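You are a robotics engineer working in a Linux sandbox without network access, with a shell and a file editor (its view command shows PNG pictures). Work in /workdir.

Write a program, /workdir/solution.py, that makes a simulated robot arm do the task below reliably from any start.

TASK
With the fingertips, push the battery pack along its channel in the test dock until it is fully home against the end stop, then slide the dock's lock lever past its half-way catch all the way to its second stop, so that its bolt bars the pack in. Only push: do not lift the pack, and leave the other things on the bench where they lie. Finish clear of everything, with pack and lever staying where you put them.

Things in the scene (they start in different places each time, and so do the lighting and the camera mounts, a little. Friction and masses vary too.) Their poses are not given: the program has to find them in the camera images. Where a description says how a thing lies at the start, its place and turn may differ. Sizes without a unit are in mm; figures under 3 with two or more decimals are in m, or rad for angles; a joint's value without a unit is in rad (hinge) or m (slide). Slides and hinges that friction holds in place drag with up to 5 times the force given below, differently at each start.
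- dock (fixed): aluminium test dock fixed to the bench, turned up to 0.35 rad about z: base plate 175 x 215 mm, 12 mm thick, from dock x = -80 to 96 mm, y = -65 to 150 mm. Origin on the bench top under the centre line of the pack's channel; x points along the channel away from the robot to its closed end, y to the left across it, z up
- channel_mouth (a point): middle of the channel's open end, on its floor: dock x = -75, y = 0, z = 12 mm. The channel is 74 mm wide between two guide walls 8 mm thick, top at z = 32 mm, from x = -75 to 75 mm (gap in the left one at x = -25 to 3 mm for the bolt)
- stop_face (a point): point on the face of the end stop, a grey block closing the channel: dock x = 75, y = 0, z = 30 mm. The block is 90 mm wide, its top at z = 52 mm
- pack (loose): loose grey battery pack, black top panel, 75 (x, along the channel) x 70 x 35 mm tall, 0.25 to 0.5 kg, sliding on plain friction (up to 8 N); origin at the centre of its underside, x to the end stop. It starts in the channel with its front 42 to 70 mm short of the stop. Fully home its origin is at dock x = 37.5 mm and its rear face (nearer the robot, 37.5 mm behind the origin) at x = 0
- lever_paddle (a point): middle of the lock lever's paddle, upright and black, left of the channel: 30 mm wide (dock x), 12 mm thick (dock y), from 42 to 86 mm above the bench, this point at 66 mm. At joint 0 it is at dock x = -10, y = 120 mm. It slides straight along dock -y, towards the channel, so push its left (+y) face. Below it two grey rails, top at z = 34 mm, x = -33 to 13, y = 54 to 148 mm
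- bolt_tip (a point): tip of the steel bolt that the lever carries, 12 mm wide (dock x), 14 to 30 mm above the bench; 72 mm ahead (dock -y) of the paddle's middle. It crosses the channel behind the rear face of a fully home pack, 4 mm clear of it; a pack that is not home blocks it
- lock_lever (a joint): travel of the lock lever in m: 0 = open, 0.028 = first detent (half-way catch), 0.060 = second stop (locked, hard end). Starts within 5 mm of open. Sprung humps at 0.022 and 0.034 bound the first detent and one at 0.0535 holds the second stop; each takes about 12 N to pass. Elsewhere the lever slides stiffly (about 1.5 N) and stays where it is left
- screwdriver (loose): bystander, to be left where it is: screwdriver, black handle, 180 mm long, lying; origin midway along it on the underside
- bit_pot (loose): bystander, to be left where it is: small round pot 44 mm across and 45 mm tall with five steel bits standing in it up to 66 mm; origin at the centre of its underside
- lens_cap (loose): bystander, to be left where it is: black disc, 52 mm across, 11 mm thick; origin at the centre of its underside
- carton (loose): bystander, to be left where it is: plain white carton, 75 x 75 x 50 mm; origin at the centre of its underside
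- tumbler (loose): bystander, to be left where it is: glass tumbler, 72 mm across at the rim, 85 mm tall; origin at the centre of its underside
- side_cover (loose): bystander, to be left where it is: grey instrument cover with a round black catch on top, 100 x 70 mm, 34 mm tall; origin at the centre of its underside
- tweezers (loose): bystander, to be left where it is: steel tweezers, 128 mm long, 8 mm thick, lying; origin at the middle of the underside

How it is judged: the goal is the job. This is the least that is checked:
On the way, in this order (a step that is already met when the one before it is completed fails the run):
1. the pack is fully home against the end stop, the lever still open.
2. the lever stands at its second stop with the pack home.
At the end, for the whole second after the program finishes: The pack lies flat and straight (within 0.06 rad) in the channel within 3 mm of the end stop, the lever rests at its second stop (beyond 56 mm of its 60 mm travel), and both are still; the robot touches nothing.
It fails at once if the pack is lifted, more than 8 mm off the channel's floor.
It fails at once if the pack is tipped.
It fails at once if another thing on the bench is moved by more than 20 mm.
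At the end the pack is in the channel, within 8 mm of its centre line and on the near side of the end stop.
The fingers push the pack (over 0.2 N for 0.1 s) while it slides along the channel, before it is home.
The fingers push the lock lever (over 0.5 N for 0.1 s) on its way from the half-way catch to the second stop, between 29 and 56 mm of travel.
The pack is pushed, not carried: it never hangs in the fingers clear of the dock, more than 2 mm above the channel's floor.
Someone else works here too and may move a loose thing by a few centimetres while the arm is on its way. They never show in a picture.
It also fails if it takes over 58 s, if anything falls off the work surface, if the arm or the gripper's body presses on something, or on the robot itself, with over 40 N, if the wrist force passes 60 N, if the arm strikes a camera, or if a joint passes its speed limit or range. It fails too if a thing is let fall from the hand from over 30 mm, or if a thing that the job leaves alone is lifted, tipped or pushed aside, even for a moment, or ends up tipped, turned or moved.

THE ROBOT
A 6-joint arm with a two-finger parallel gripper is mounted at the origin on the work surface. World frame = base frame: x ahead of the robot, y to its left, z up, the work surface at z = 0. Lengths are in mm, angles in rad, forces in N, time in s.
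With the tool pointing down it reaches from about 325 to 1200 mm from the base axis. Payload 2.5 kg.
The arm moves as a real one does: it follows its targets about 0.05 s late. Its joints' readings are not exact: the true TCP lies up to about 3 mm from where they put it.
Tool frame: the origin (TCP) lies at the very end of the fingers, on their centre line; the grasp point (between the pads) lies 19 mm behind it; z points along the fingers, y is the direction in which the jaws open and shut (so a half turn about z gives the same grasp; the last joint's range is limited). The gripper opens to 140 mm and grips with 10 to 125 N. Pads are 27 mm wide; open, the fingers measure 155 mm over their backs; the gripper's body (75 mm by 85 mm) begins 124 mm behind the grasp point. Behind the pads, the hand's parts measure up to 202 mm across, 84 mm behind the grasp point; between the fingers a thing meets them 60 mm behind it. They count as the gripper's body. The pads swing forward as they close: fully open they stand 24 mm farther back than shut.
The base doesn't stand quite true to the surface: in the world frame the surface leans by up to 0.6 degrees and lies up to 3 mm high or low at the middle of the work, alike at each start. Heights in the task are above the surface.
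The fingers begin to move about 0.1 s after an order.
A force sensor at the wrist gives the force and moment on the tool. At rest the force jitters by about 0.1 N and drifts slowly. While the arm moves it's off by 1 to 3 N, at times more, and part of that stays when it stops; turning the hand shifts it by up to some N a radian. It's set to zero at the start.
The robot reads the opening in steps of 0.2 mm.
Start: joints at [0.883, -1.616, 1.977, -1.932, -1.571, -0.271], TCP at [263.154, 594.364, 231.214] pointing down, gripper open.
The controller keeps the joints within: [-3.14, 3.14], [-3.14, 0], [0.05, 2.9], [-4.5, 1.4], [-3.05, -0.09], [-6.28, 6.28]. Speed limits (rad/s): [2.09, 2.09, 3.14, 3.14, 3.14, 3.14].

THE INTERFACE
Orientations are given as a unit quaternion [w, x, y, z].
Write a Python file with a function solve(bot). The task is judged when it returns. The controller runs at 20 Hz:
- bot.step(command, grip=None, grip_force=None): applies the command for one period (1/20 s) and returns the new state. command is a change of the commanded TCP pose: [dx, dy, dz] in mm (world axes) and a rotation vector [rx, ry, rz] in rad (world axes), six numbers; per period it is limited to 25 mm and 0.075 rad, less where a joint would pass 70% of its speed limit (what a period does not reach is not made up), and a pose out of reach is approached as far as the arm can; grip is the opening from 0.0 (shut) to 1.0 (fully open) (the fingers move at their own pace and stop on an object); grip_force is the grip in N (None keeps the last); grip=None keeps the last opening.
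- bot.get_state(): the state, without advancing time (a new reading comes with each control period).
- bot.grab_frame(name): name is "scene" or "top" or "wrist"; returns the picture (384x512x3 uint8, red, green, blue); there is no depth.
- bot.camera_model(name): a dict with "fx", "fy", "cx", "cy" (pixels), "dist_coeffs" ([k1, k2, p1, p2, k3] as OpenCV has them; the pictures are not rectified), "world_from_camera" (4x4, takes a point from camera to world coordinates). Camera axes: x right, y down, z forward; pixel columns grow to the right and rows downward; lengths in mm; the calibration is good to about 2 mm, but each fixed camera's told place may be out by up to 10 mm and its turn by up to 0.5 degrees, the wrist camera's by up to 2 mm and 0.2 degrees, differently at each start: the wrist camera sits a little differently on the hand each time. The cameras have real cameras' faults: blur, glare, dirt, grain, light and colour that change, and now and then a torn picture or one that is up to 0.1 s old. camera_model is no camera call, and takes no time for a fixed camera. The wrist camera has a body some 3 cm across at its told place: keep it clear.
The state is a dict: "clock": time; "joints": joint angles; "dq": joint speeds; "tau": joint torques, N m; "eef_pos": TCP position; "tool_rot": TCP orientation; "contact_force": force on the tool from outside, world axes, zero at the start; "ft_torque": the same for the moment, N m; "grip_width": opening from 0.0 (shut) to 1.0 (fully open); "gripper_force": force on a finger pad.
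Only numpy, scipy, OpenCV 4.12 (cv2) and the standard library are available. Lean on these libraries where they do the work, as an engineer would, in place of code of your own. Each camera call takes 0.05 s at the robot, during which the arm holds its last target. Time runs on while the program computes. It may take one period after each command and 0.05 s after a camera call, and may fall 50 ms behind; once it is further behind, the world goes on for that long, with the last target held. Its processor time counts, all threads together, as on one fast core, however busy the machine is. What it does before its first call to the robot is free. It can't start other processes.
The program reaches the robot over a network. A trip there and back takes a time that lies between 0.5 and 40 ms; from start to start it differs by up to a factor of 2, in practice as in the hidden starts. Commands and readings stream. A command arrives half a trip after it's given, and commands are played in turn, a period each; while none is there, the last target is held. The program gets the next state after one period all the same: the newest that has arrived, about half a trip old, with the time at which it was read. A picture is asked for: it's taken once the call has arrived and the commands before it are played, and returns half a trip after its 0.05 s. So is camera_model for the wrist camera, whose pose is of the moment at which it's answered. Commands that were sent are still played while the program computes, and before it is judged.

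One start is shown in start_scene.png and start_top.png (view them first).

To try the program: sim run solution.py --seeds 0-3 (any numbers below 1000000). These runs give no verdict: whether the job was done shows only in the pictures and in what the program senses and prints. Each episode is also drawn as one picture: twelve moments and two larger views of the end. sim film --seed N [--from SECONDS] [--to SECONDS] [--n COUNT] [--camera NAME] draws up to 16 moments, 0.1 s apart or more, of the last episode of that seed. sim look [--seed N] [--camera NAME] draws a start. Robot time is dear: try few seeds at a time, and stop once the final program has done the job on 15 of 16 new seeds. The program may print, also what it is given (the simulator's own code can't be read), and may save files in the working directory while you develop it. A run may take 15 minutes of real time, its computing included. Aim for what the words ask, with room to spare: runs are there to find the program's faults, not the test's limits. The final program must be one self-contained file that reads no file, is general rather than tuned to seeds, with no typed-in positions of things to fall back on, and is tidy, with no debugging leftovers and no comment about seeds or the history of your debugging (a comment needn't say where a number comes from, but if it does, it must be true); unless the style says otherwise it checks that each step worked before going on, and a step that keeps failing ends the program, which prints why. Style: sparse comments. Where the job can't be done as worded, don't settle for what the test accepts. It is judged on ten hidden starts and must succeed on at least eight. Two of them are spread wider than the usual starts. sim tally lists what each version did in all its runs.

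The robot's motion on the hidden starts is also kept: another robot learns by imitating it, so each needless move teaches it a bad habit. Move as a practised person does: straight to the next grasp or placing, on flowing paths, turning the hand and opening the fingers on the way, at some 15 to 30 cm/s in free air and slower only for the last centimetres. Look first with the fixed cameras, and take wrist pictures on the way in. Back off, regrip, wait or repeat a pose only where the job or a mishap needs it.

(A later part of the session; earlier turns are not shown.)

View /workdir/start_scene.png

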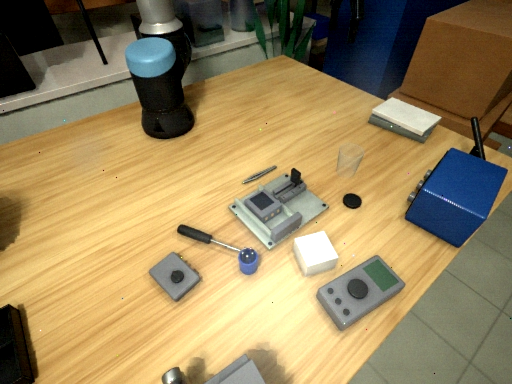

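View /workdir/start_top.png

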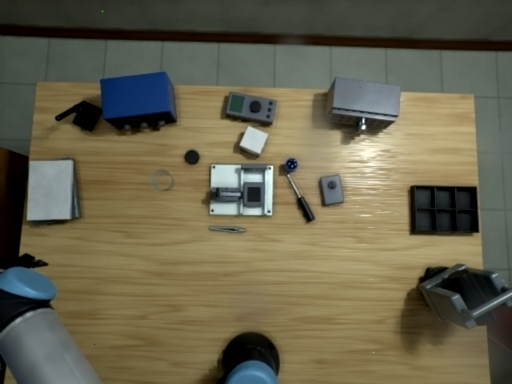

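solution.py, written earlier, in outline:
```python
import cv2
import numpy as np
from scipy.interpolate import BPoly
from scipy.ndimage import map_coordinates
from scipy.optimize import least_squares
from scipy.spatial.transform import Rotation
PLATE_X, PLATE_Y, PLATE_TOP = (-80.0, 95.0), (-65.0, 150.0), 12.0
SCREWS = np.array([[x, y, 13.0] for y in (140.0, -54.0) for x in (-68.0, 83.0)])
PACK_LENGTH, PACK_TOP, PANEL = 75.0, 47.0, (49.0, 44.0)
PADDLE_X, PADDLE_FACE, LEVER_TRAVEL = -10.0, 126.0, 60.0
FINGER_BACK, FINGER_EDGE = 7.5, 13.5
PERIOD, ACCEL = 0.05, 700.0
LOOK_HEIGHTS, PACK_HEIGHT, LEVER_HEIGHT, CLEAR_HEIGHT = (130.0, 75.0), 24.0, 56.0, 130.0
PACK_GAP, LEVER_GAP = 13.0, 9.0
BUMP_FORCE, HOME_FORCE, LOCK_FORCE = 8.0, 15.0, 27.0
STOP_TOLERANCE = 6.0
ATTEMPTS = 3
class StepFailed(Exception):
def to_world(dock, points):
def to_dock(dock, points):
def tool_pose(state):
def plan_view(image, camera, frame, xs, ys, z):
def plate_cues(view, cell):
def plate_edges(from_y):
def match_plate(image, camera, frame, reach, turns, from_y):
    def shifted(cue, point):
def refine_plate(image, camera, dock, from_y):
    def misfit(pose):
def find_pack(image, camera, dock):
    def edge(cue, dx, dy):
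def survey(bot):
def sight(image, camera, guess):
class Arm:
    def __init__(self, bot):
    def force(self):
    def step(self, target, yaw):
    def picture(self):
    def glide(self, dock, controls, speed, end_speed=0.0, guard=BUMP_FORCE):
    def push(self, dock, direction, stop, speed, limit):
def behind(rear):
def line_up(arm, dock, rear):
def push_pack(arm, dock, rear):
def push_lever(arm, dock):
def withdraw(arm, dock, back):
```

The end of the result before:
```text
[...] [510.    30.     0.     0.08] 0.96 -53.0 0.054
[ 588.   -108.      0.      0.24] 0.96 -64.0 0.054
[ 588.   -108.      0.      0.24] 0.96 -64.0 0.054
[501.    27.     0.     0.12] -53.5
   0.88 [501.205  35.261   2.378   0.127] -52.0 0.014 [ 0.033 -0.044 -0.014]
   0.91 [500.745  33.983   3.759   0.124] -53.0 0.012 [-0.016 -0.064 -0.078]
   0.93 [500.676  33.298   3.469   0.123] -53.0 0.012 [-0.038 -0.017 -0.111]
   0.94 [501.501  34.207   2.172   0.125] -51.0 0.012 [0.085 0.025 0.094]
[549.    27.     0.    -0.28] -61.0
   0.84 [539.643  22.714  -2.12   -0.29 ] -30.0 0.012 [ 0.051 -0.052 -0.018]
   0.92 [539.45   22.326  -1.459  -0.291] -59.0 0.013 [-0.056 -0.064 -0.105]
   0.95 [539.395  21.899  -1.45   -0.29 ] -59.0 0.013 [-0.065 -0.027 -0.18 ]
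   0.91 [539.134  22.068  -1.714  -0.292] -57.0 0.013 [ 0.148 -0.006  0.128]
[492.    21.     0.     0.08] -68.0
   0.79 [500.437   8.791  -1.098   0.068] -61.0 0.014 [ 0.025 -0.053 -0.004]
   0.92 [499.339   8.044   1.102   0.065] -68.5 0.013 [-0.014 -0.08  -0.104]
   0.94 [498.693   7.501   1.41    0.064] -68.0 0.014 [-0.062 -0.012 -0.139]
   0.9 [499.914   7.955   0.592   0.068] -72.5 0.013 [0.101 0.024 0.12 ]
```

```bash
cd /workdir; cat > wrap.txt <<'E'

import pickle,time
_solve=solve; _sight=sight; _survey=survey
LOG={'st':[],'img':[],'sight':[]}
def sight(i,c,g):
    r=_sight(i,c,g); LOG['sight'].append((i,c,g,r)); print('sight',None if r is None else (r[0].round(3),r[1])); return r
def survey(b):
    r=_survey(b); print('survey',r); return r
class Spy:
    def __init__(s,b): s.b=b
    def __getattr__(s,n): return getattr(s.b,n)
    def step(s,c,**k):
        st=s.b.step(c,**k); LOG['st'].append((np.array(c),st)); return st
def solve(bot):
    np.set_printoptions(suppress=True)
    _solve(Spy(bot))
    LOG['end']={n:(bot.grab_frame(n),bot.camera_model(n)) for n in('wrist','top','scene')}
    n='/workdir/data/r%d.pkl'%int(time.time()*1000); print(n); pickle.dump(LOG,open(n,'wb'))
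E
cat solution.py wrap.txt > dev.py; sim run dev.py --seeds 0-1
cat > tr.py <<'E'
import pickle,sys,glob,numpy as np
from solution import *
f=sorted(glob.glob('data/r*.pkl'))[int(sys.argv[1])]; L=pickle.load(open(f,'rb'))
dock=[s[3] for s in L['sight'] if s[3]][-1][0]; t=L['st'][0][1]['eef_pos'].copy()
for c,s in L['st']:
    t=t+c[:3]
    if s['clock']>float(sys.argv[2]): print('%.2f'%s['clock'],'v%4.0f'%(np.linalg.norm(c[:3])*20),*['%7.1f'%v for v in [*to_dock(dock,s['eef_pos']),*to_dock(dock,t),*to_world([0,0,0,-dock[3]],s['contact_force'])]],'%.3f'%s['grip_width'])
E
python3 tr.py -1 2.3
```

```text
seed 0: ran (11.25 s)
  peaks (forces smoothed over 0.04 s; joint_speed as a share of its limit): {'wrist_N': 39.15, 'joint_speed': 0.31}
  printed:
    survey (array([552.  , -57.  ,   0.  ,  -0.36]), np.float64(-52.0))
    sight (array([548.603, -60.685,   0.   ,  -0.34 ]), np.float64(-54.0))
    sight (array([548.526, -60.817,  -0.   ,  -0.341]), np.float64(-53.0))
    pack: stopped +0.7 mm from where home was expected
    lever: stopped +0.2 mm from where its second stop was expected
    done: pack home, lever locked
    /workdir/data/r1799223100264.pkl
seed 1: ran (11.32 s)
  peaks (forces smoothed over 0.04 s; joint_speed as a share of its limit): {'wrist_N': 35.64, 'joint_speed': 0.35}
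  printed:
    survey (array([492.  ,  21.  ,   0.  ,   0.08]), np.float64(-68.0))
    sight (array([498.98 ,   8.088,  -0.   ,   0.067]), np.float64(-69.0))
    sight (array([498.432,   7.661,  -0.   ,   0.063]), np.float64(-68.0))
    pack: stopped +1.4 mm from where home was expected
    lever: stopped +0.5 mm from where its second stop was expected
    done: pack home, lever locked
    /workdir/data/r1799223100434.pkl
seed 0 drawn, picture: /workdir/pics/film_11_0.png
seed 1 drawn, picture: /workdir/pics/film_11_1.png
2 run
2.34 v 277  -103.2    65.1   176.3  -100.2    47.0   168.4     0.1     0.9     1.1 0.000
2.39 v 260  -101.0    52.6   170.9   -98.2    35.8   162.2     0.9     0.1     1.5 0.000
2.44 v 226   -98.9    40.9   165.0   -96.6    26.7   155.6    -0.3    -1.8     0.5 0.000
2.49 v 191   -97.2    30.8   158.6   -95.4    19.9   149.0     1.2    -0.8     0.1 0.000
2.54 v 159   -95.9    23.0   152.0   -94.6    15.4   142.5     0.3    -1.0     0.1 0.000
2.59 v 137   -94.9    17.4   145.4   -94.1    12.9   136.1     0.8    -0.4    -0.1 0.000
2.64 v 123   -94.3    14.0   138.9   -94.0    12.1   130.0     1.1    -0.9     0.4 0.000
2.77 v 120   -94.5    12.2   129.3   -93.6    11.2   124.1    -0.6     1.1     2.3 0.000
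2.83 v 152   -93.5    11.4   126.4   -92.5     8.5   117.1    -0.0     1.3     2.8 0.000
2.88 v 157   -92.7     9.5   120.4   -91.2     5.5   109.9    -0.1     1.6     0.5 0.000
2.92 v 157   -91.6     6.9   113.3   -90.2     3.2   102.5    -0.3     0.1     0.7 0.000
2.98 v 157   -90.6     4.3   105.9   -89.5     1.5    94.9    -0.7    -0.1    -0.2 0.000
3.02 v 157   -89.8     2.3    98.3   -89.1     0.4    87.2     0.6    -1.0     0.2 0.000
3.08 v 141   -89.2     1.0    90.6   -88.9    -0.0    80.1     0.3    -0.6    -0.8 0.000
3.12 v 103   -89.0     0.3    83.3   -88.9    -0.1    75.0     0.5    -0.7    -0.3 0.000
3.26 v  88   -89.4     0.2    74.3   -88.8    -0.1    70.6     0.2     0.7     1.5 0.000
3.31 v  88   -88.7    -0.1    72.3   -88.7    -0.1    66.2     0.3     0.7     1.1 0.000
3.36 v  88   -88.6    -0.1    68.3   -88.6    -0.1    61.8    -0.8     0.4     0.0 0.000
3.41 v  88   -88.6    -0.0    63.8   -88.6    -0.1    57.4     0.8    -0.0     0.3 0.000
3.46 v  88   -88.6    -0.0    59.4   -88.5    -0.1    53.0     0.1     0.2     0.5 0.000
3.51 v  88   -88.6    -0.0    54.9   -88.4    -0.1    48.6    -0.5     0.4     0.1 0.000
3.56 v  88   -88.5    -0.0    50.5   -88.3    -0.1    44.2    -0.1     0.1    -0.5 0.000
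3.61 v  88   -88.4    -0.0    46.1   -88.1    -0.1    39.8     0.3     0.4    -0.8 0.000
3.66 v  88   -88.2    -0.0    41.7   -87.8    -0.1    35.4    -0.0     0.2    -0.7 0.000
3.71 v  88   -88.0    -0.0    37.3   -87.2    -0.1    31.1     0.1     0.3    -0.3 0.000
3.76 v  85   -87.5     0.0    33.0   -86.0    -0.1    27.0     0.5     0.4    -0.5 0.000
3.81 v  59   -86.6     0.0    28.8   -84.2    -0.1    24.7    -0.1     0.1    -1.0 0.000
3.86 v  56   -85.2     0.1    25.7   -81.4    -0.1    24.0    -0.5     0.5    -1.6 0.000
3.91 v  70   -83.0     0.2    24.1   -77.9    -0.1    24.0    -1.2     0.4    -0.9 0.000
3.96 v  70   -79.8     0.1    23.8   -74.4    -0.1    24.0    -0.6     0.5    -1.3 0.000
4.01 v  70   -76.2     0.1    23.8   -70.9    -0.1    24.0    -0.2     0.9    -0.7 0.000
4.06 v  70   -72.6     0.0    23.9   -67.4    -0.1    24.0     0.7     0.8     0.1 0.000
4.11 v  70   -69.1    -0.0    24.0   -63.9    -0.1    24.0    -5.7     0.6     0.2 -0.000
4.16 v  70   -65.7     0.0    23.9   -60.4    -0.1    24.0    -0.0     0.7     0.1 -0.000
4.21 v  70   -62.2     0.1    23.9   -56.9    -0.1    24.0    -0.3     0.1    -0.9 -0.000
4.26 v  70   -58.7     0.1    23.9   -53.4    -0.1    24.0    -0.7    -0.4    -0.9 -0.000
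4.31 v  70   -55.2     0.1    23.9   -49.9    -0.1    24.0    -0.0     0.0    -1.1 -0.000
4.36 v  70   -51.7     0.1    23.9   -46.4    -0.1    24.0    -0.0     0.2    -0.1 -0.000
4.41 v  70   -48.2     0.1    23.9   -42.9    -0.1    24.0    -1.0     0.4    -0.0 -0.000
4.46 v  70   -44.7     0.1    23.9   -39.4    -0.1    24.0    -0.8     0.2    -0.7 -0.000
4.51 v  70   -41.2     0.1    23.9   -35.9    -0.1    24.0    -0.6     0.6    -0.6 -0.000
4.56 v  70   -37.7     0.1    23.9   -32.4    -0.1    24.0    -0.3     0.3    -0.4 -0.000
4.61 v  70   -34.2     0.1    23.9   -28.9    -0.1    24.0    -0.1     0.2    -0.6 -0.000
4.66 v  70   -30.7     0.1    23.9   -25.4    -0.1    24.0    -0.0    -0.2    -1.1 -0.000
4.71 v  70   -27.2     0.1    23.9   -21.9    -0.1    24.0    -0.2    -0.8    -1.1 -0.000
4.76 v  70   -23.7     0.1    23.9   -18.4    -0.1    24.0    -0.3    -0.2    -0.8 -0.000
4.81 v  64   -20.2     0.1    23.9   -15.2    -0.1    24.0    -0.5     0.4    -0.6 -0.000
4.86 v  38   -16.9     0.0    23.9   -13.3    -0.1    24.0     0.4     0.7    -0.7 -0.000
4.91 v  23   -14.4     0.0    23.9   -12.2    -0.1    24.0     0.1     0.2    -0.8 -0.000
4.96 v  14   -12.8    -0.0    24.0   -11.5    -0.1    24.0    -0.9    -0.1    -0.0 -0.000
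5.01 v  14   -11.9    -0.0    24.0   -10.8    -0.1    24.0    -1.3     0.3     1.0 -0.000
5.06 v  14   -11.2    -0.0    23.9   -10.1    -0.1    24.0    -1.4     0.4     1.4 -0.000
5.11 v  14   -10.5     0.0    23.9    -9.4    -0.1    24.0    -1.0     0.2     1.1 -0.000
5.16 v  14    -9.8     0.0    23.9    -8.7    -0.1    24.0    -1.1    -0.0     0.8 -0.000
5.21 v  14    -9.1     0.0    23.9    -8.0    -0.1    24.0    -0.9     0.3     0.7 -0.000
5.26 v  14    -8.5     0.0    23.9    -7.3    -0.1    24.0    -1.1     0.7     0.2 -0.000
5.31 v  14    -7.8     0.0    23.9    -6.6    -0.1    24.0    -1.2     0.4     0.5 -0.000
5.36 v  14    -7.1     0.0    23.9    -5.9    -0.1    24.0    -1.0     0.2     0.4 -0.000
5.41 v  14    -6.5    -0.0    23.9    -5.2    -0.1    24.0    -9.4    -0.8     8.4 -0.000
5.46 v  14    -6.1    -0.1    23.8    -4.5    -0.1    24.0   -18.8    -0.1    19.7 -0.001
5.51 v  17    -5.9    -0.1    23.8    -5.3    -0.1    24.0   -26.9     0.8    29.6 -0.001
5.56 v  50    -6.2    -0.2    23.8    -7.8    -0.1    24.5   -18.0     0.3    20.5 -0.001
5.61 v  73    -7.4    -0.1    24.2   -10.8    -0.1    26.5     1.2     0.7    -0.7 -0.000
5.66 v  89    -9.7     0.0    25.6   -13.2    -0.1    30.2     0.6     0.1    -1.2 -0.000
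5.71 v 122   -12.4     0.1    28.5   -14.9    -0.1    36.1    -0.6     0.1    -2.6 -0.000
5.76 v 146   -14.6     0.2    33.3   -15.7    -0.1    43.4    -0.8     0.8    -1.6 -0.000
5.81 v 147   -15.7     0.2    39.8   -15.9    -0.1    50.7    -0.9     0.1    -0.9 -0.000
5.86 v 147   -16.1     0.1    47.2   -15.9    -0.1    58.0     0.2     0.1     0.1 -0.000
5.91 v 160   -16.1     0.1    54.7   -15.9     0.5    66.0    -0.6     0.9    -0.9 -0.000
5.96 v 164   -16.0     0.5    62.4   -15.7     2.6    73.9    -0.7    -0.8    -0.9 -0.000
6.01 v 159   -15.8     1.9    70.3   -15.4     6.3    81.0    -0.2    -0.9     0.7 -0.000
6.06 v 168   -15.5     4.8    77.9   -15.1    11.5    87.5     0.4    -1.7     1.4 -0.000
6.11 v 190   -15.1     9.3    84.7   -14.6    18.8    93.7     0.0    -0.1     0.4 -0.000
6.16 v 223   -14.7    15.7    91.1   -14.0    28.3    99.4     1.0    -1.1    -0.3 -0.000
6.21 v 244   -14.1    24.3    97.0   -13.4    39.5   104.2    -0.1    -0.6     1.1 -0.000
6.26 v 245   -13.4    34.6   102.2   -12.8    51.1   108.1     0.5     0.4     1.7 -0.000
6.31 v 245   -12.8    46.0   106.5   -12.2    63.0   111.0     0.4    -0.1     0.1 -0.000
6.36 v 245   -12.2    57.8   109.9   -11.7    75.0   113.3    -0.0     0.8     0.0 -0.000
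6.41 v 245   -11.7    69.8   112.5   -11.3    87.1   114.9     0.7     1.1     1.5 -0.000
6.46 v 245   -11.3    81.9   114.3   -10.9    99.3   115.7     0.2     0.2    -0.1 -0.000
6.51 v 243   -10.9    94.1   115.4   -10.5   111.5   115.6     0.5    -0.2     0.4 -0.000
6.56 v 217   -10.5   106.2   115.7   -10.3   122.2   114.3    -0.1     1.9     1.2 -0.000
6.61 v 183   -10.2   117.5   115.0   -10.1   131.1   112.0    -0.2     1.9    -0.1 -0.000
6.66 v 150   -10.0   127.2   113.2   -10.0   137.8   108.7    -0.2     1.2     0.4 -0.000
6.71 v 126    -9.9   134.9   110.3   -10.0   142.7   104.6    -1.2     0.2     2.1 -0.000
6.76 v 118    -9.9   140.7   106.5    -9.9   146.0    99.7     0.5     1.5     1.1 -0.000
6.81 v 126    -9.8   144.7   102.0    -9.9   147.9    93.7     0.0     2.0    -0.5 -0.000
6.86 v 115    -9.8   147.2    96.5    -9.9   148.4    88.0     0.6     2.5    -0.0 -0.000
6.91 v  97    -9.9   148.3    90.7    -9.9   148.4    83.2    -0.4     0.9    -0.9 -0.000
6.96 v  97   -10.1   148.6    85.3    -9.9   148.4    78.3    -1.0     1.3    -0.0 -0.000
7.01 v  97   -10.1   148.6    80.4    -9.9   148.3    73.5    -0.2     0.2    -0.2 -0.000
7.06 v  97   -10.0   148.5    75.6    -9.9   148.2    68.7     0.4     0.2    -0.4 -0.000
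7.11 v  97   -10.0   148.4    70.7    -9.9   148.0    63.9     0.0     1.6     0.5 -0.000
7.16 v  89   -10.0   148.2    65.9    -9.9   147.3    59.4    -0.1     1.8    -0.2 -0.000
7.21 v  58   -10.0   147.7    61.4    -9.9   146.1    56.8     0.0     0.6    -1.4 -0.000
7.26 v  38   -10.2   146.7    57.9    -9.9   144.4    56.0     0.1     0.4    -1.5 0.000
7.31 v  50   -10.3   145.2    56.2    -9.9   141.9    56.0    -0.1     0.6    -0.7 -0.000
7.36 v  50   -10.3   143.1    55.7    -9.9   139.4    56.0    -0.7     0.4     0.2 -0.000
7.41 v  50   -10.2   140.6    55.8    -9.9   136.9    56.0     0.0    -0.2     0.2 -0.000
7.46 v  50   -10.1   138.4    55.9    -9.9   134.4    56.0     0.6     6.3     0.3 -0.000
7.51 v  50   -10.1   136.0    55.9    -9.9   131.9    56.0     0.3     5.7    -0.7 0.000
7.56 v  50   -10.1   133.5    55.9    -9.9   129.4    56.0     0.5     6.0    -1.6 0.000
7.61 v  50   -10.1   131.0    55.9    -9.9   126.9    56.0     0.8     6.3    -2.0 0.000
7.66 v  50   -10.1   128.5    55.9    -9.9   124.4    56.0     0.4     5.7    -1.4 0.000
7.71 v  50   -10.1   126.0    55.9    -9.9   121.9    56.0     1.4     6.2    -1.8 0.000
7.76 v  50   -10.1   123.6    55.9    -9.9   119.4    56.0     1.2    11.6     0.5 0.000
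7.81 v  50   -10.1   121.6    55.9    -9.9   116.9    56.0    -0.3    20.3     4.0 0.000
7.86 v  50   -10.1   119.3    55.9    -9.9   114.4    56.0    -0.5    16.1     2.6 0.000
7.91 v  50   -10.1   116.4    55.9    -9.9   111.9    56.0     0.4     6.3     0.0 0.000
7.96 v  50   -10.1   113.5    55.9    -9.9   109.4    56.0     1.1     1.9    -1.2 0.000
8.01 v  50   -10.1   111.0    55.9    -9.9   106.9    56.0     0.7    13.8     1.1 0.000
8.06 v  50   -10.1   109.1    55.9    -9.9   104.4    56.0    -1.1    21.0     4.9 0.000
8.11 v  50   -10.1   106.8    55.9    -9.9   101.9    56.0    -0.8    16.1     4.3 0.000
8.16 v  50   -10.1   103.9    55.9    -9.9    99.4    56.0     0.8     6.4     0.2 0.000
8.21 v  50   -10.1   100.9    55.9    -9.9    96.9    56.0     0.6     2.1    -2.2 0.000
8.26 v  50   -10.1    98.4    55.9    -9.9    94.4    56.0     0.9     6.1    -1.5 0.000
8.31 v  50   -10.1    96.0    55.9    -9.9    91.9    56.0     0.5     6.8    -0.8 0.000
8.36 v  50   -10.1    93.5    55.9    -9.9    89.4    56.0     0.8     6.1    -1.4 0.000
8.41 v  50   -10.1    91.2    55.9    -9.9    86.9    56.0     0.8    15.8     2.9 0.000
8.46 v  36   -10.1    89.2    55.9    -9.9    85.1    56.0    -0.8    19.3     5.7 0.000
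8.51 v  22   -10.1    87.2    55.9    -9.9    84.0    56.0    -0.8    14.1     4.5 0.000
8.56 v  14   -10.1    85.5    55.9    -9.9    83.3    56.0    -0.3     8.4     1.5 0.000
8.61 v  14   -10.1    84.2    55.9    -9.9    82.6    56.0     0.3     4.8    -0.4 0.000
8.66 v  14   -10.1    83.3    55.9    -9.9    81.9    56.0     0.2     2.3    -1.3 0.000
8.71 v  14   -10.1    82.5    55.9    -9.9    81.2    56.0     0.3     0.9    -0.9 0.000
8.76 v  14   -10.1    81.7    55.9    -9.9    80.5    56.0     0.5     1.1    -0.7 0.000
8.81 v  14   -10.1    81.0    55.9    -9.9    79.8    56.0     0.7     2.3    -1.1 0.000
8.86 v  14   -10.1    80.4    55.9    -9.9    79.1    56.0     0.5     4.0    -0.9 0.000
8.91 v  14   -10.1    79.9    55.9    -9.9    78.4    56.0     0.3     5.7    -0.8 0.000
8.96 v  14   -10.1    79.5    55.9    -9.9    77.7    56.0    -0.0    15.2     2.8 0.000
9.01 v  14   -10.1    79.3    55.9    -9.9    77.0    56.0    -0.6    22.0     5.6 0.000
9.06 v  14   -10.1    79.0    55.9    -9.9    76.3    56.0    -0.9    28.9     8.3 0.000
9.11 v  19   -10.1    78.9    55.9    -9.9    77.2    56.0    -1.4    33.9    10.9 0.000
9.16 v  56   -10.1    79.2    55.9    -9.9    80.0    56.5    -0.6    24.7     6.7 0.000
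9.21 v  71   -10.2    80.2    56.1    -9.9    83.0    58.3    -0.0    -0.6    -1.0 0.000
9.26 v  89   -10.2    82.0    57.5    -9.9    85.3    62.2     0.7     0.6    -1.0 0.000
9.31 v 126   -10.3    84.4    60.4    -9.9    86.7    68.4     0.6     1.0    -1.9 0.000
9.36 v 164   -10.4    86.2    65.4    -9.9    87.6    76.5    -0.0     0.2    -1.6 0.000
9.41 v 199   -10.4    87.4    72.6    -9.9    88.0    86.4     0.0     1.3    -2.2 0.000
9.46 v 206   -10.4    88.0    81.7    -9.9    88.2    96.7    -0.2     1.4    -1.6 0.000
9.51 v 201   -10.2    88.3    91.9    -9.9    88.3   106.8    -0.3     0.4    -0.5 0.000
9.56 v 167   -10.0    88.4   102.1    -9.9    88.3   115.1     0.7     1.2     1.3 0.000
9.61 v 130    -9.8    88.4   111.4    -9.9    88.3   121.6    -0.4     0.8     1.3 0.000
9.66 v  93    -9.7    88.4   118.9    -9.9    88.3   126.3     0.0    -0.3     1.3 0.000
9.71 v  51    -9.6    88.4   124.5    -9.9    88.3   128.8     0.4     0.6     2.0 0.000
9.76 v  24    -9.6    88.3   128.0    -9.9    88.3   130.0     0.3     0.2     1.6 0.000
```

View /workdir/pics/film_11_1.png

```bash
cd /workdir; python3 tr.py -2 3.7 | awk 'NR<45 || NR>65' | head -110
```

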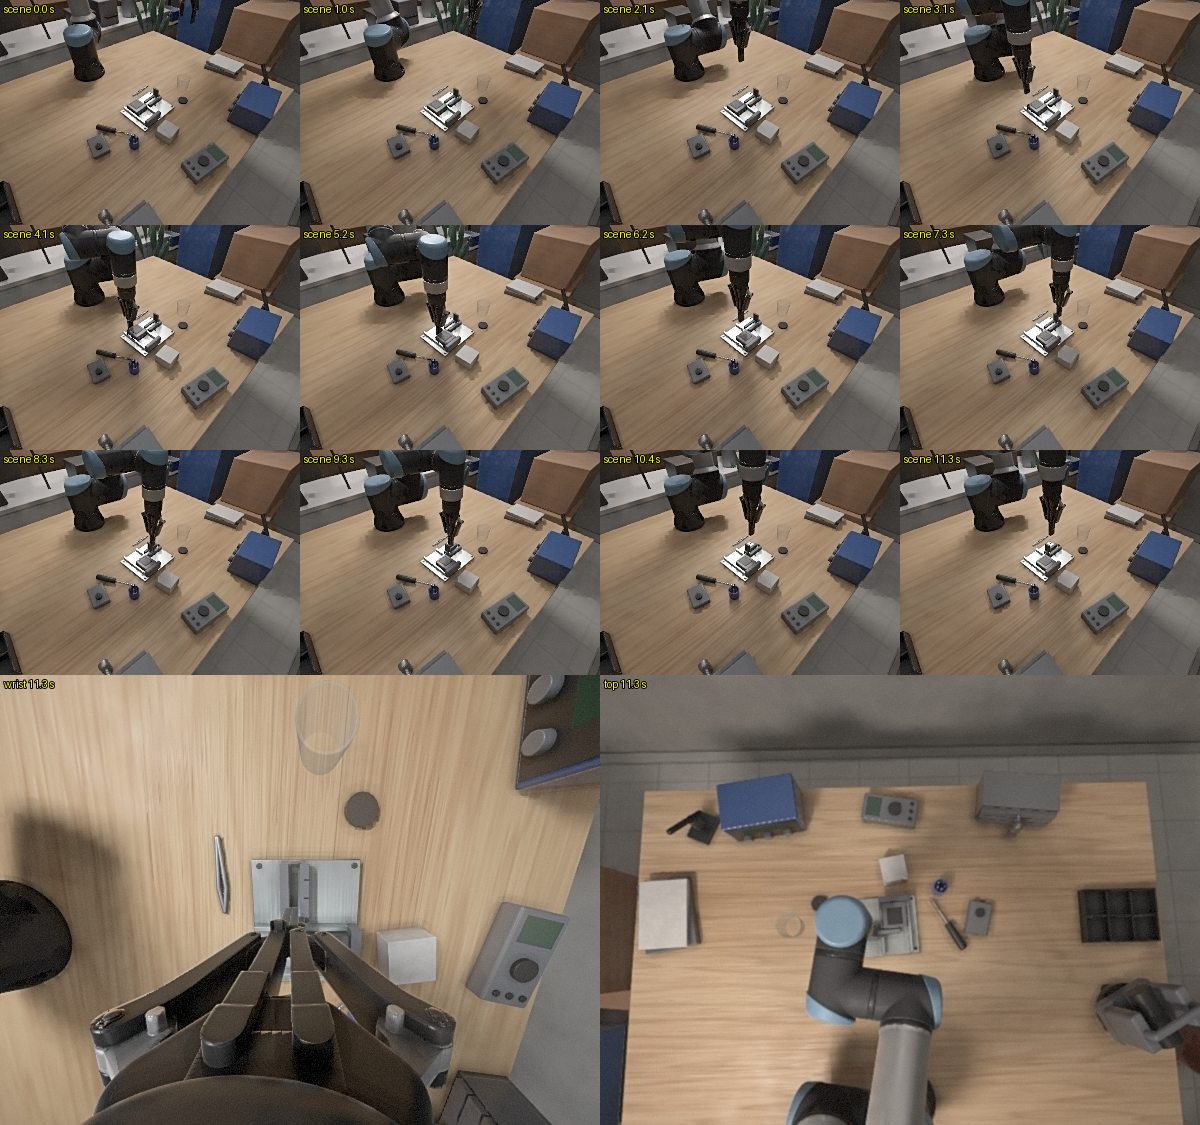

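```text
3.74 v  88   -73.6     0.0    50.5   -73.3    -0.1    44.2    -0.2    -0.5    -0.1 0.000
3.79 v  88   -73.5     0.0    46.1   -73.1    -0.1    39.8     0.1    -0.4     0.2 0.000
3.84 v  88   -73.3     0.0    41.7   -72.8    -0.1    35.4     0.2     0.3     0.3 0.000
3.89 v  88   -73.0     0.0    37.3   -72.2    -0.1    31.1    -0.0     0.2    -0.6 0.000
3.94 v  85   -72.5     0.0    33.0   -71.0    -0.1    27.0    -1.0     0.4    -0.9 0.000
3.99 v  59   -71.6     0.0    28.8   -69.1    -0.1    24.7    -0.8     0.7    -0.5 0.000
4.04 v  56   -70.3     0.0    25.7   -66.4    -0.1    24.0    -0.7     0.1    -0.7 0.000
4.09 v  70   -68.0     0.0    24.1   -62.9    -0.1    24.0    -0.7    -0.1    -0.7 0.000
4.14 v  70   -64.9     0.0    23.8   -59.4    -0.1    24.0    -0.1    -0.9    -0.7 0.000
4.19 v  70   -61.2     0.0    23.8   -55.9    -0.1    24.0     0.4    -0.5     0.1 0.000
4.24 v  70   -57.6     0.0    23.9   -52.4    -0.1    24.0     0.1    -0.3     0.5 0.000
4.29 v  70   -54.2     0.0    23.9   -48.9    -0.1    24.0    -0.6     0.1    -0.3 -0.000
4.34 v  70   -50.7     0.0    23.9   -45.4    -0.1    24.0    -1.1    -0.4    -1.0 -0.000
4.39 v  70   -47.2     0.0    23.9   -41.9    -0.1    24.0    -1.6     0.3    -1.1 -0.000
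4.44 v  70   -43.8     0.0    23.9   -38.4    -0.1    24.0    -1.0    -0.0    -1.1 -0.000
4.49 v  70   -40.3     0.0    23.8   -34.9    -0.1    24.0    -1.3     0.5    -1.4 -0.000
4.54 v  70   -36.8     0.0    23.8   -31.4    -0.1    24.0    -1.0     0.6    -1.3 -0.000
4.59 v  70   -33.3     0.0    23.9   -27.9    -0.1    24.0    -0.8     0.2    -1.6 -0.000
4.64 v  70   -29.8     0.0    23.8   -24.4    -0.1    24.0    -0.6     0.3    -1.1 -0.000
4.69 v  70   -26.3     0.0    23.8   -20.9    -0.1    24.0    -1.3    -0.8    -0.8 -0.000
4.74 v  70   -22.8     0.0    23.9   -17.4    -0.1    24.0    -0.9    -0.4    -0.8 -0.000
4.79 v  56   -19.3     0.0    23.9   -14.6    -0.1    24.0    -0.8    -0.3    -1.3 -0.000
4.84 v  34   -16.2     0.0    23.9   -12.9    -0.1    24.0    -0.3    -0.0    -0.9 -0.000
4.89 v  20   -13.9    -0.0    23.9   -11.9    -0.1    24.0    -0.3    -0.0    -0.6 -0.000
4.94 v  14   -12.6     0.0    23.9   -11.2    -0.1    24.0    -0.7     0.3     0.3 -0.000
4.99 v  14   -11.7     0.0    23.9   -10.5    -0.1    24.0    -1.1    -0.0     0.5 -0.000
5.04 v  14   -11.0     0.0    23.9    -9.8    -0.1    24.0    -1.7    -0.4     0.4 -0.000
5.09 v  14   -10.4     0.0    23.9    -9.1    -0.1    24.0    -1.7     0.1     0.0 -0.000
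5.14 v  14    -9.7     0.0    23.9    -8.4    -0.1    24.0    -1.9    -0.3    -0.4 -0.000
5.19 v  14    -9.0     0.0    23.9    -7.7    -0.1    24.0    -1.5    -0.5    -0.0 -0.000
5.24 v  14    -8.3     0.0    23.9    -7.0    -0.1    24.0    -1.3    -0.3     0.1 -0.000
5.29 v  14    -7.6     0.0    23.9    -6.3    -0.1    24.0    -2.8    -1.0     0.1 -0.000
5.34 v  14    -7.2    -0.0    23.8    -5.6    -0.1    24.0   -12.7    -1.4    13.0 -0.000
5.39 v  14    -6.8    -0.0    23.8    -4.9    -0.1    24.0   -22.1    -2.1    23.2 -0.001
5.44 v  16    -6.6    -0.1    23.7    -5.7    -0.1    24.1   -29.6    -2.5    32.5 -0.001
5.49 v  49    -6.9    -0.1    23.8    -8.1    -0.1    24.6   -20.9    -2.3    23.1 -0.001
5.54 v  71    -8.1    -0.1    24.2   -11.0    -0.1    26.6     0.6     0.1    -0.9 -0.000
5.59 v  89   -10.1    -0.0    25.7   -13.4    -0.1    30.4    -0.7     0.1    -0.8 -0.000
5.64 v 122   -12.7     0.0    28.6   -14.9    -0.1    36.3    -1.1    -0.2    -1.5 -0.000
5.69 v 145   -14.7     0.0    33.4   -15.6    -0.1    43.5    -0.5     0.2    -0.3 -0.000
5.74 v 145   -15.8     0.0    40.0   -15.9    -0.1    50.8    -0.0    -0.4     0.4 -0.000
5.79 v 145   -16.1     0.0    47.3   -15.9    -0.1    58.0     0.3    -0.9     0.6 -0.000
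5.84 v 159   -16.1     0.1    54.7   -15.8     0.6    65.9     0.6    -0.8    -0.8 -0.000
5.89 v 164   -16.1     0.5    62.4   -15.7     2.7    73.8     0.0    -2.1     0.7 -0.000
6.99 v  97   -10.0   148.5    75.5    -9.9   148.3    68.7     0.2     0.0     0.4 -0.000
7.04 v  97   -10.0   148.4    70.7    -9.9   148.0    63.9     0.0    -0.2     0.4 -0.000
7.09 v  89   -10.0   148.2    65.9    -9.9   147.4    59.4    -0.7     0.5     0.4 -0.000
7.14 v  58   -10.0   147.7    61.5    -9.9   146.2    56.8    -0.3     0.8     0.4 -0.000
7.19 v  38   -10.2   146.7    57.9    -9.9   144.4    56.0    -0.1     0.8    -0.6 -0.000
7.24 v  50   -10.3   145.2    56.1    -9.9   141.9    56.0    -0.1     1.1    -1.4 -0.000
7.29 v  50   -10.3   143.0    55.7    -9.9   139.4    56.0    -0.5     0.2    -0.6 -0.000
7.34 v  50   -10.1   140.6    55.8    -9.9   136.9    56.0     0.7    -0.0     0.1 -0.000
7.39 v  50   -10.1   138.1    55.9    -9.9   134.4    56.0    -0.4     0.1     0.9 -0.000
7.44 v  50   -10.1   135.8    55.9    -9.9   131.9    56.0    -0.3     3.8    -1.9 0.000
7.49 v  50   -10.1   133.3    55.9    -9.9   129.4    56.0     0.4     3.6    -1.4 0.000
7.54 v  50   -10.1   130.8    56.0    -9.9   126.9    56.0     0.5     4.1    -2.0 0.000
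7.59 v  50   -10.1   128.3    56.0    -9.9   124.4    56.0     0.6     3.4    -2.1 0.000
7.64 v  50   -10.1   125.8    56.0    -9.9   121.9    56.0     0.5     3.3    -2.0 0.000
7.69 v  50   -10.0   123.5    56.0    -9.9   119.4    56.0     0.2    13.4    -1.8 0.000
7.74 v  50   -10.0   121.6    56.1    -9.9   116.9    56.0     0.3    17.1    -2.4 -0.000
7.79 v  50   -10.0   119.1    56.1    -9.9   114.4    56.0     0.3    11.4    -1.6 -0.000
7.84 v  50   -10.0   116.1    56.0    -9.9   111.9    56.0     0.3     1.8    -0.4 0.000
7.89 v  50   -10.0   113.2    56.0    -9.9   109.4    56.0     0.1     0.5     0.3 0.000
7.94 v  50   -10.0   111.0    56.0    -9.9   106.9    56.0    -0.6    13.9     0.3 -0.000
7.99 v  50   -10.0   109.1    56.1    -9.9   104.4    56.0    -0.8    16.2    -0.3 -0.000
8.04 v  50   -10.0   106.6    56.1    -9.9   101.9    56.0    -0.8    11.1     0.3 -0.000
8.09 v  50   -10.0   103.7    56.1    -9.9    99.4    56.0    -0.7     1.8     0.9 -0.000
8.14 v  50   -10.0   100.7    56.0    -9.9    96.9    56.0    -0.5    -0.4     0.1 -0.000
8.19 v  50   -10.0    98.3    56.0    -9.9    94.4    56.0    -0.4     4.0     0.4 -0.000
8.24 v  50   -10.0    95.8    56.0    -9.9    91.9    56.0    -0.2     3.5     0.5 -0.000
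8.29 v  50   -10.0    93.3    56.1    -9.9    89.4    56.0     0.2     3.6    -0.1 -0.000
8.34 v  50   -10.0    91.2    56.1    -9.9    86.9    56.0    -0.8    14.8     2.0 -0.000
8.39 v  36    -9.9    89.2    56.1    -9.9    85.1    56.0    -0.8    15.3     2.1 -0.000
8.44 v  22    -9.9    87.0    56.2    -9.9    84.1    56.0    -1.4     8.7     2.0 -0.000
8.49 v  14    -9.9    85.2    56.1    -9.9    83.4    56.0    -0.9     2.8     2.0 -0.000
8.54 v  14   -10.0    83.9    56.1    -9.9    82.7    56.0     0.0    -0.1    -0.1 -0.000
8.59 v  14   -10.0    83.1    56.0    -9.9    82.0    56.0    -0.1     0.1    -0.3 -0.000
8.64 v  14   -10.0    82.3    56.0    -9.9    81.3    56.0    -0.1    -0.4    -0.2 -0.000
8.69 v  14   -10.0    81.6    56.0    -9.9    80.6    56.0    -0.2    -0.0    -0.0 -0.000
8.74 v  14   -10.0    80.9    56.0    -9.9    79.9    56.0     0.1     0.1     0.1 -0.000
8.79 v  14   -10.0    80.4    56.0    -9.9    79.2    56.0     0.3     2.8    -0.2 0.000
8.84 v  14   -10.0    80.0    56.0    -9.9    78.5    56.0     0.1    12.2    -0.7 0.000
8.89 v  14   -10.0    79.8    56.1    -9.9    77.8    56.0     0.5    18.7    -1.2 0.000
8.94 v  14   -10.0    79.6    56.1    -9.9    77.1    56.0     1.0    25.2    -2.0 0.000
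8.99 v  14   -10.0    79.3    56.1    -9.9    76.4    56.0     1.3    31.8    -2.3 0.000
9.04 v  19   -10.0    79.2    56.1    -9.9    77.3    56.0     1.7    36.6    -2.9 0.000
9.09 v  56   -10.1    79.6    56.2    -9.9    80.0    56.5     1.8    27.5    -3.9 0.000
9.14 v  71   -10.2    80.4    56.3    -9.9    83.1    58.4     2.4     3.8    -4.4 0.000
9.19 v  89   -10.3    82.1    57.5    -9.9    85.3    62.2     0.3    -0.5    -1.3 0.000
9.24 v 126   -10.4    84.3    60.4    -9.9    86.8    68.4    -0.1     0.7    -2.0 0.000
9.29 v 164   -10.4    86.1    65.4    -9.9    87.6    76.5     0.3     0.5    -2.1 0.000
9.34 v 199   -10.4    87.2    72.6    -9.9    88.0    86.4     0.3     0.8    -1.6 0.000
9.39 v 206   -10.4    87.9    81.7    -9.9    88.2    96.7    -1.1    -0.4    -0.1 0.000
9.44 v 201   -10.2    88.2    91.9    -9.9    88.3   106.8    -0.6     0.5     1.3 0.000
9.49 v 167   -10.0    88.4   102.1    -9.9    88.3   115.1    -1.3    -0.2     1.3 0.000
9.54 v 130    -9.8    88.5   111.4    -9.9    88.4   121.6     0.2     0.2     0.0 0.000
9.59 v  93    -9.7    88.5   119.0    -9.9    88.4   126.3     1.0     0.1     2.0 0.000
9.64 v  51    -9.6    88.5   124.5    -9.9    88.4   128.8     1.2    -0.5     1.8 0.000
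9.69 v  24    -9.6    88.5   128.0    -9.9    88.4   130.0     0.2     0.0     1.1 0.000
```

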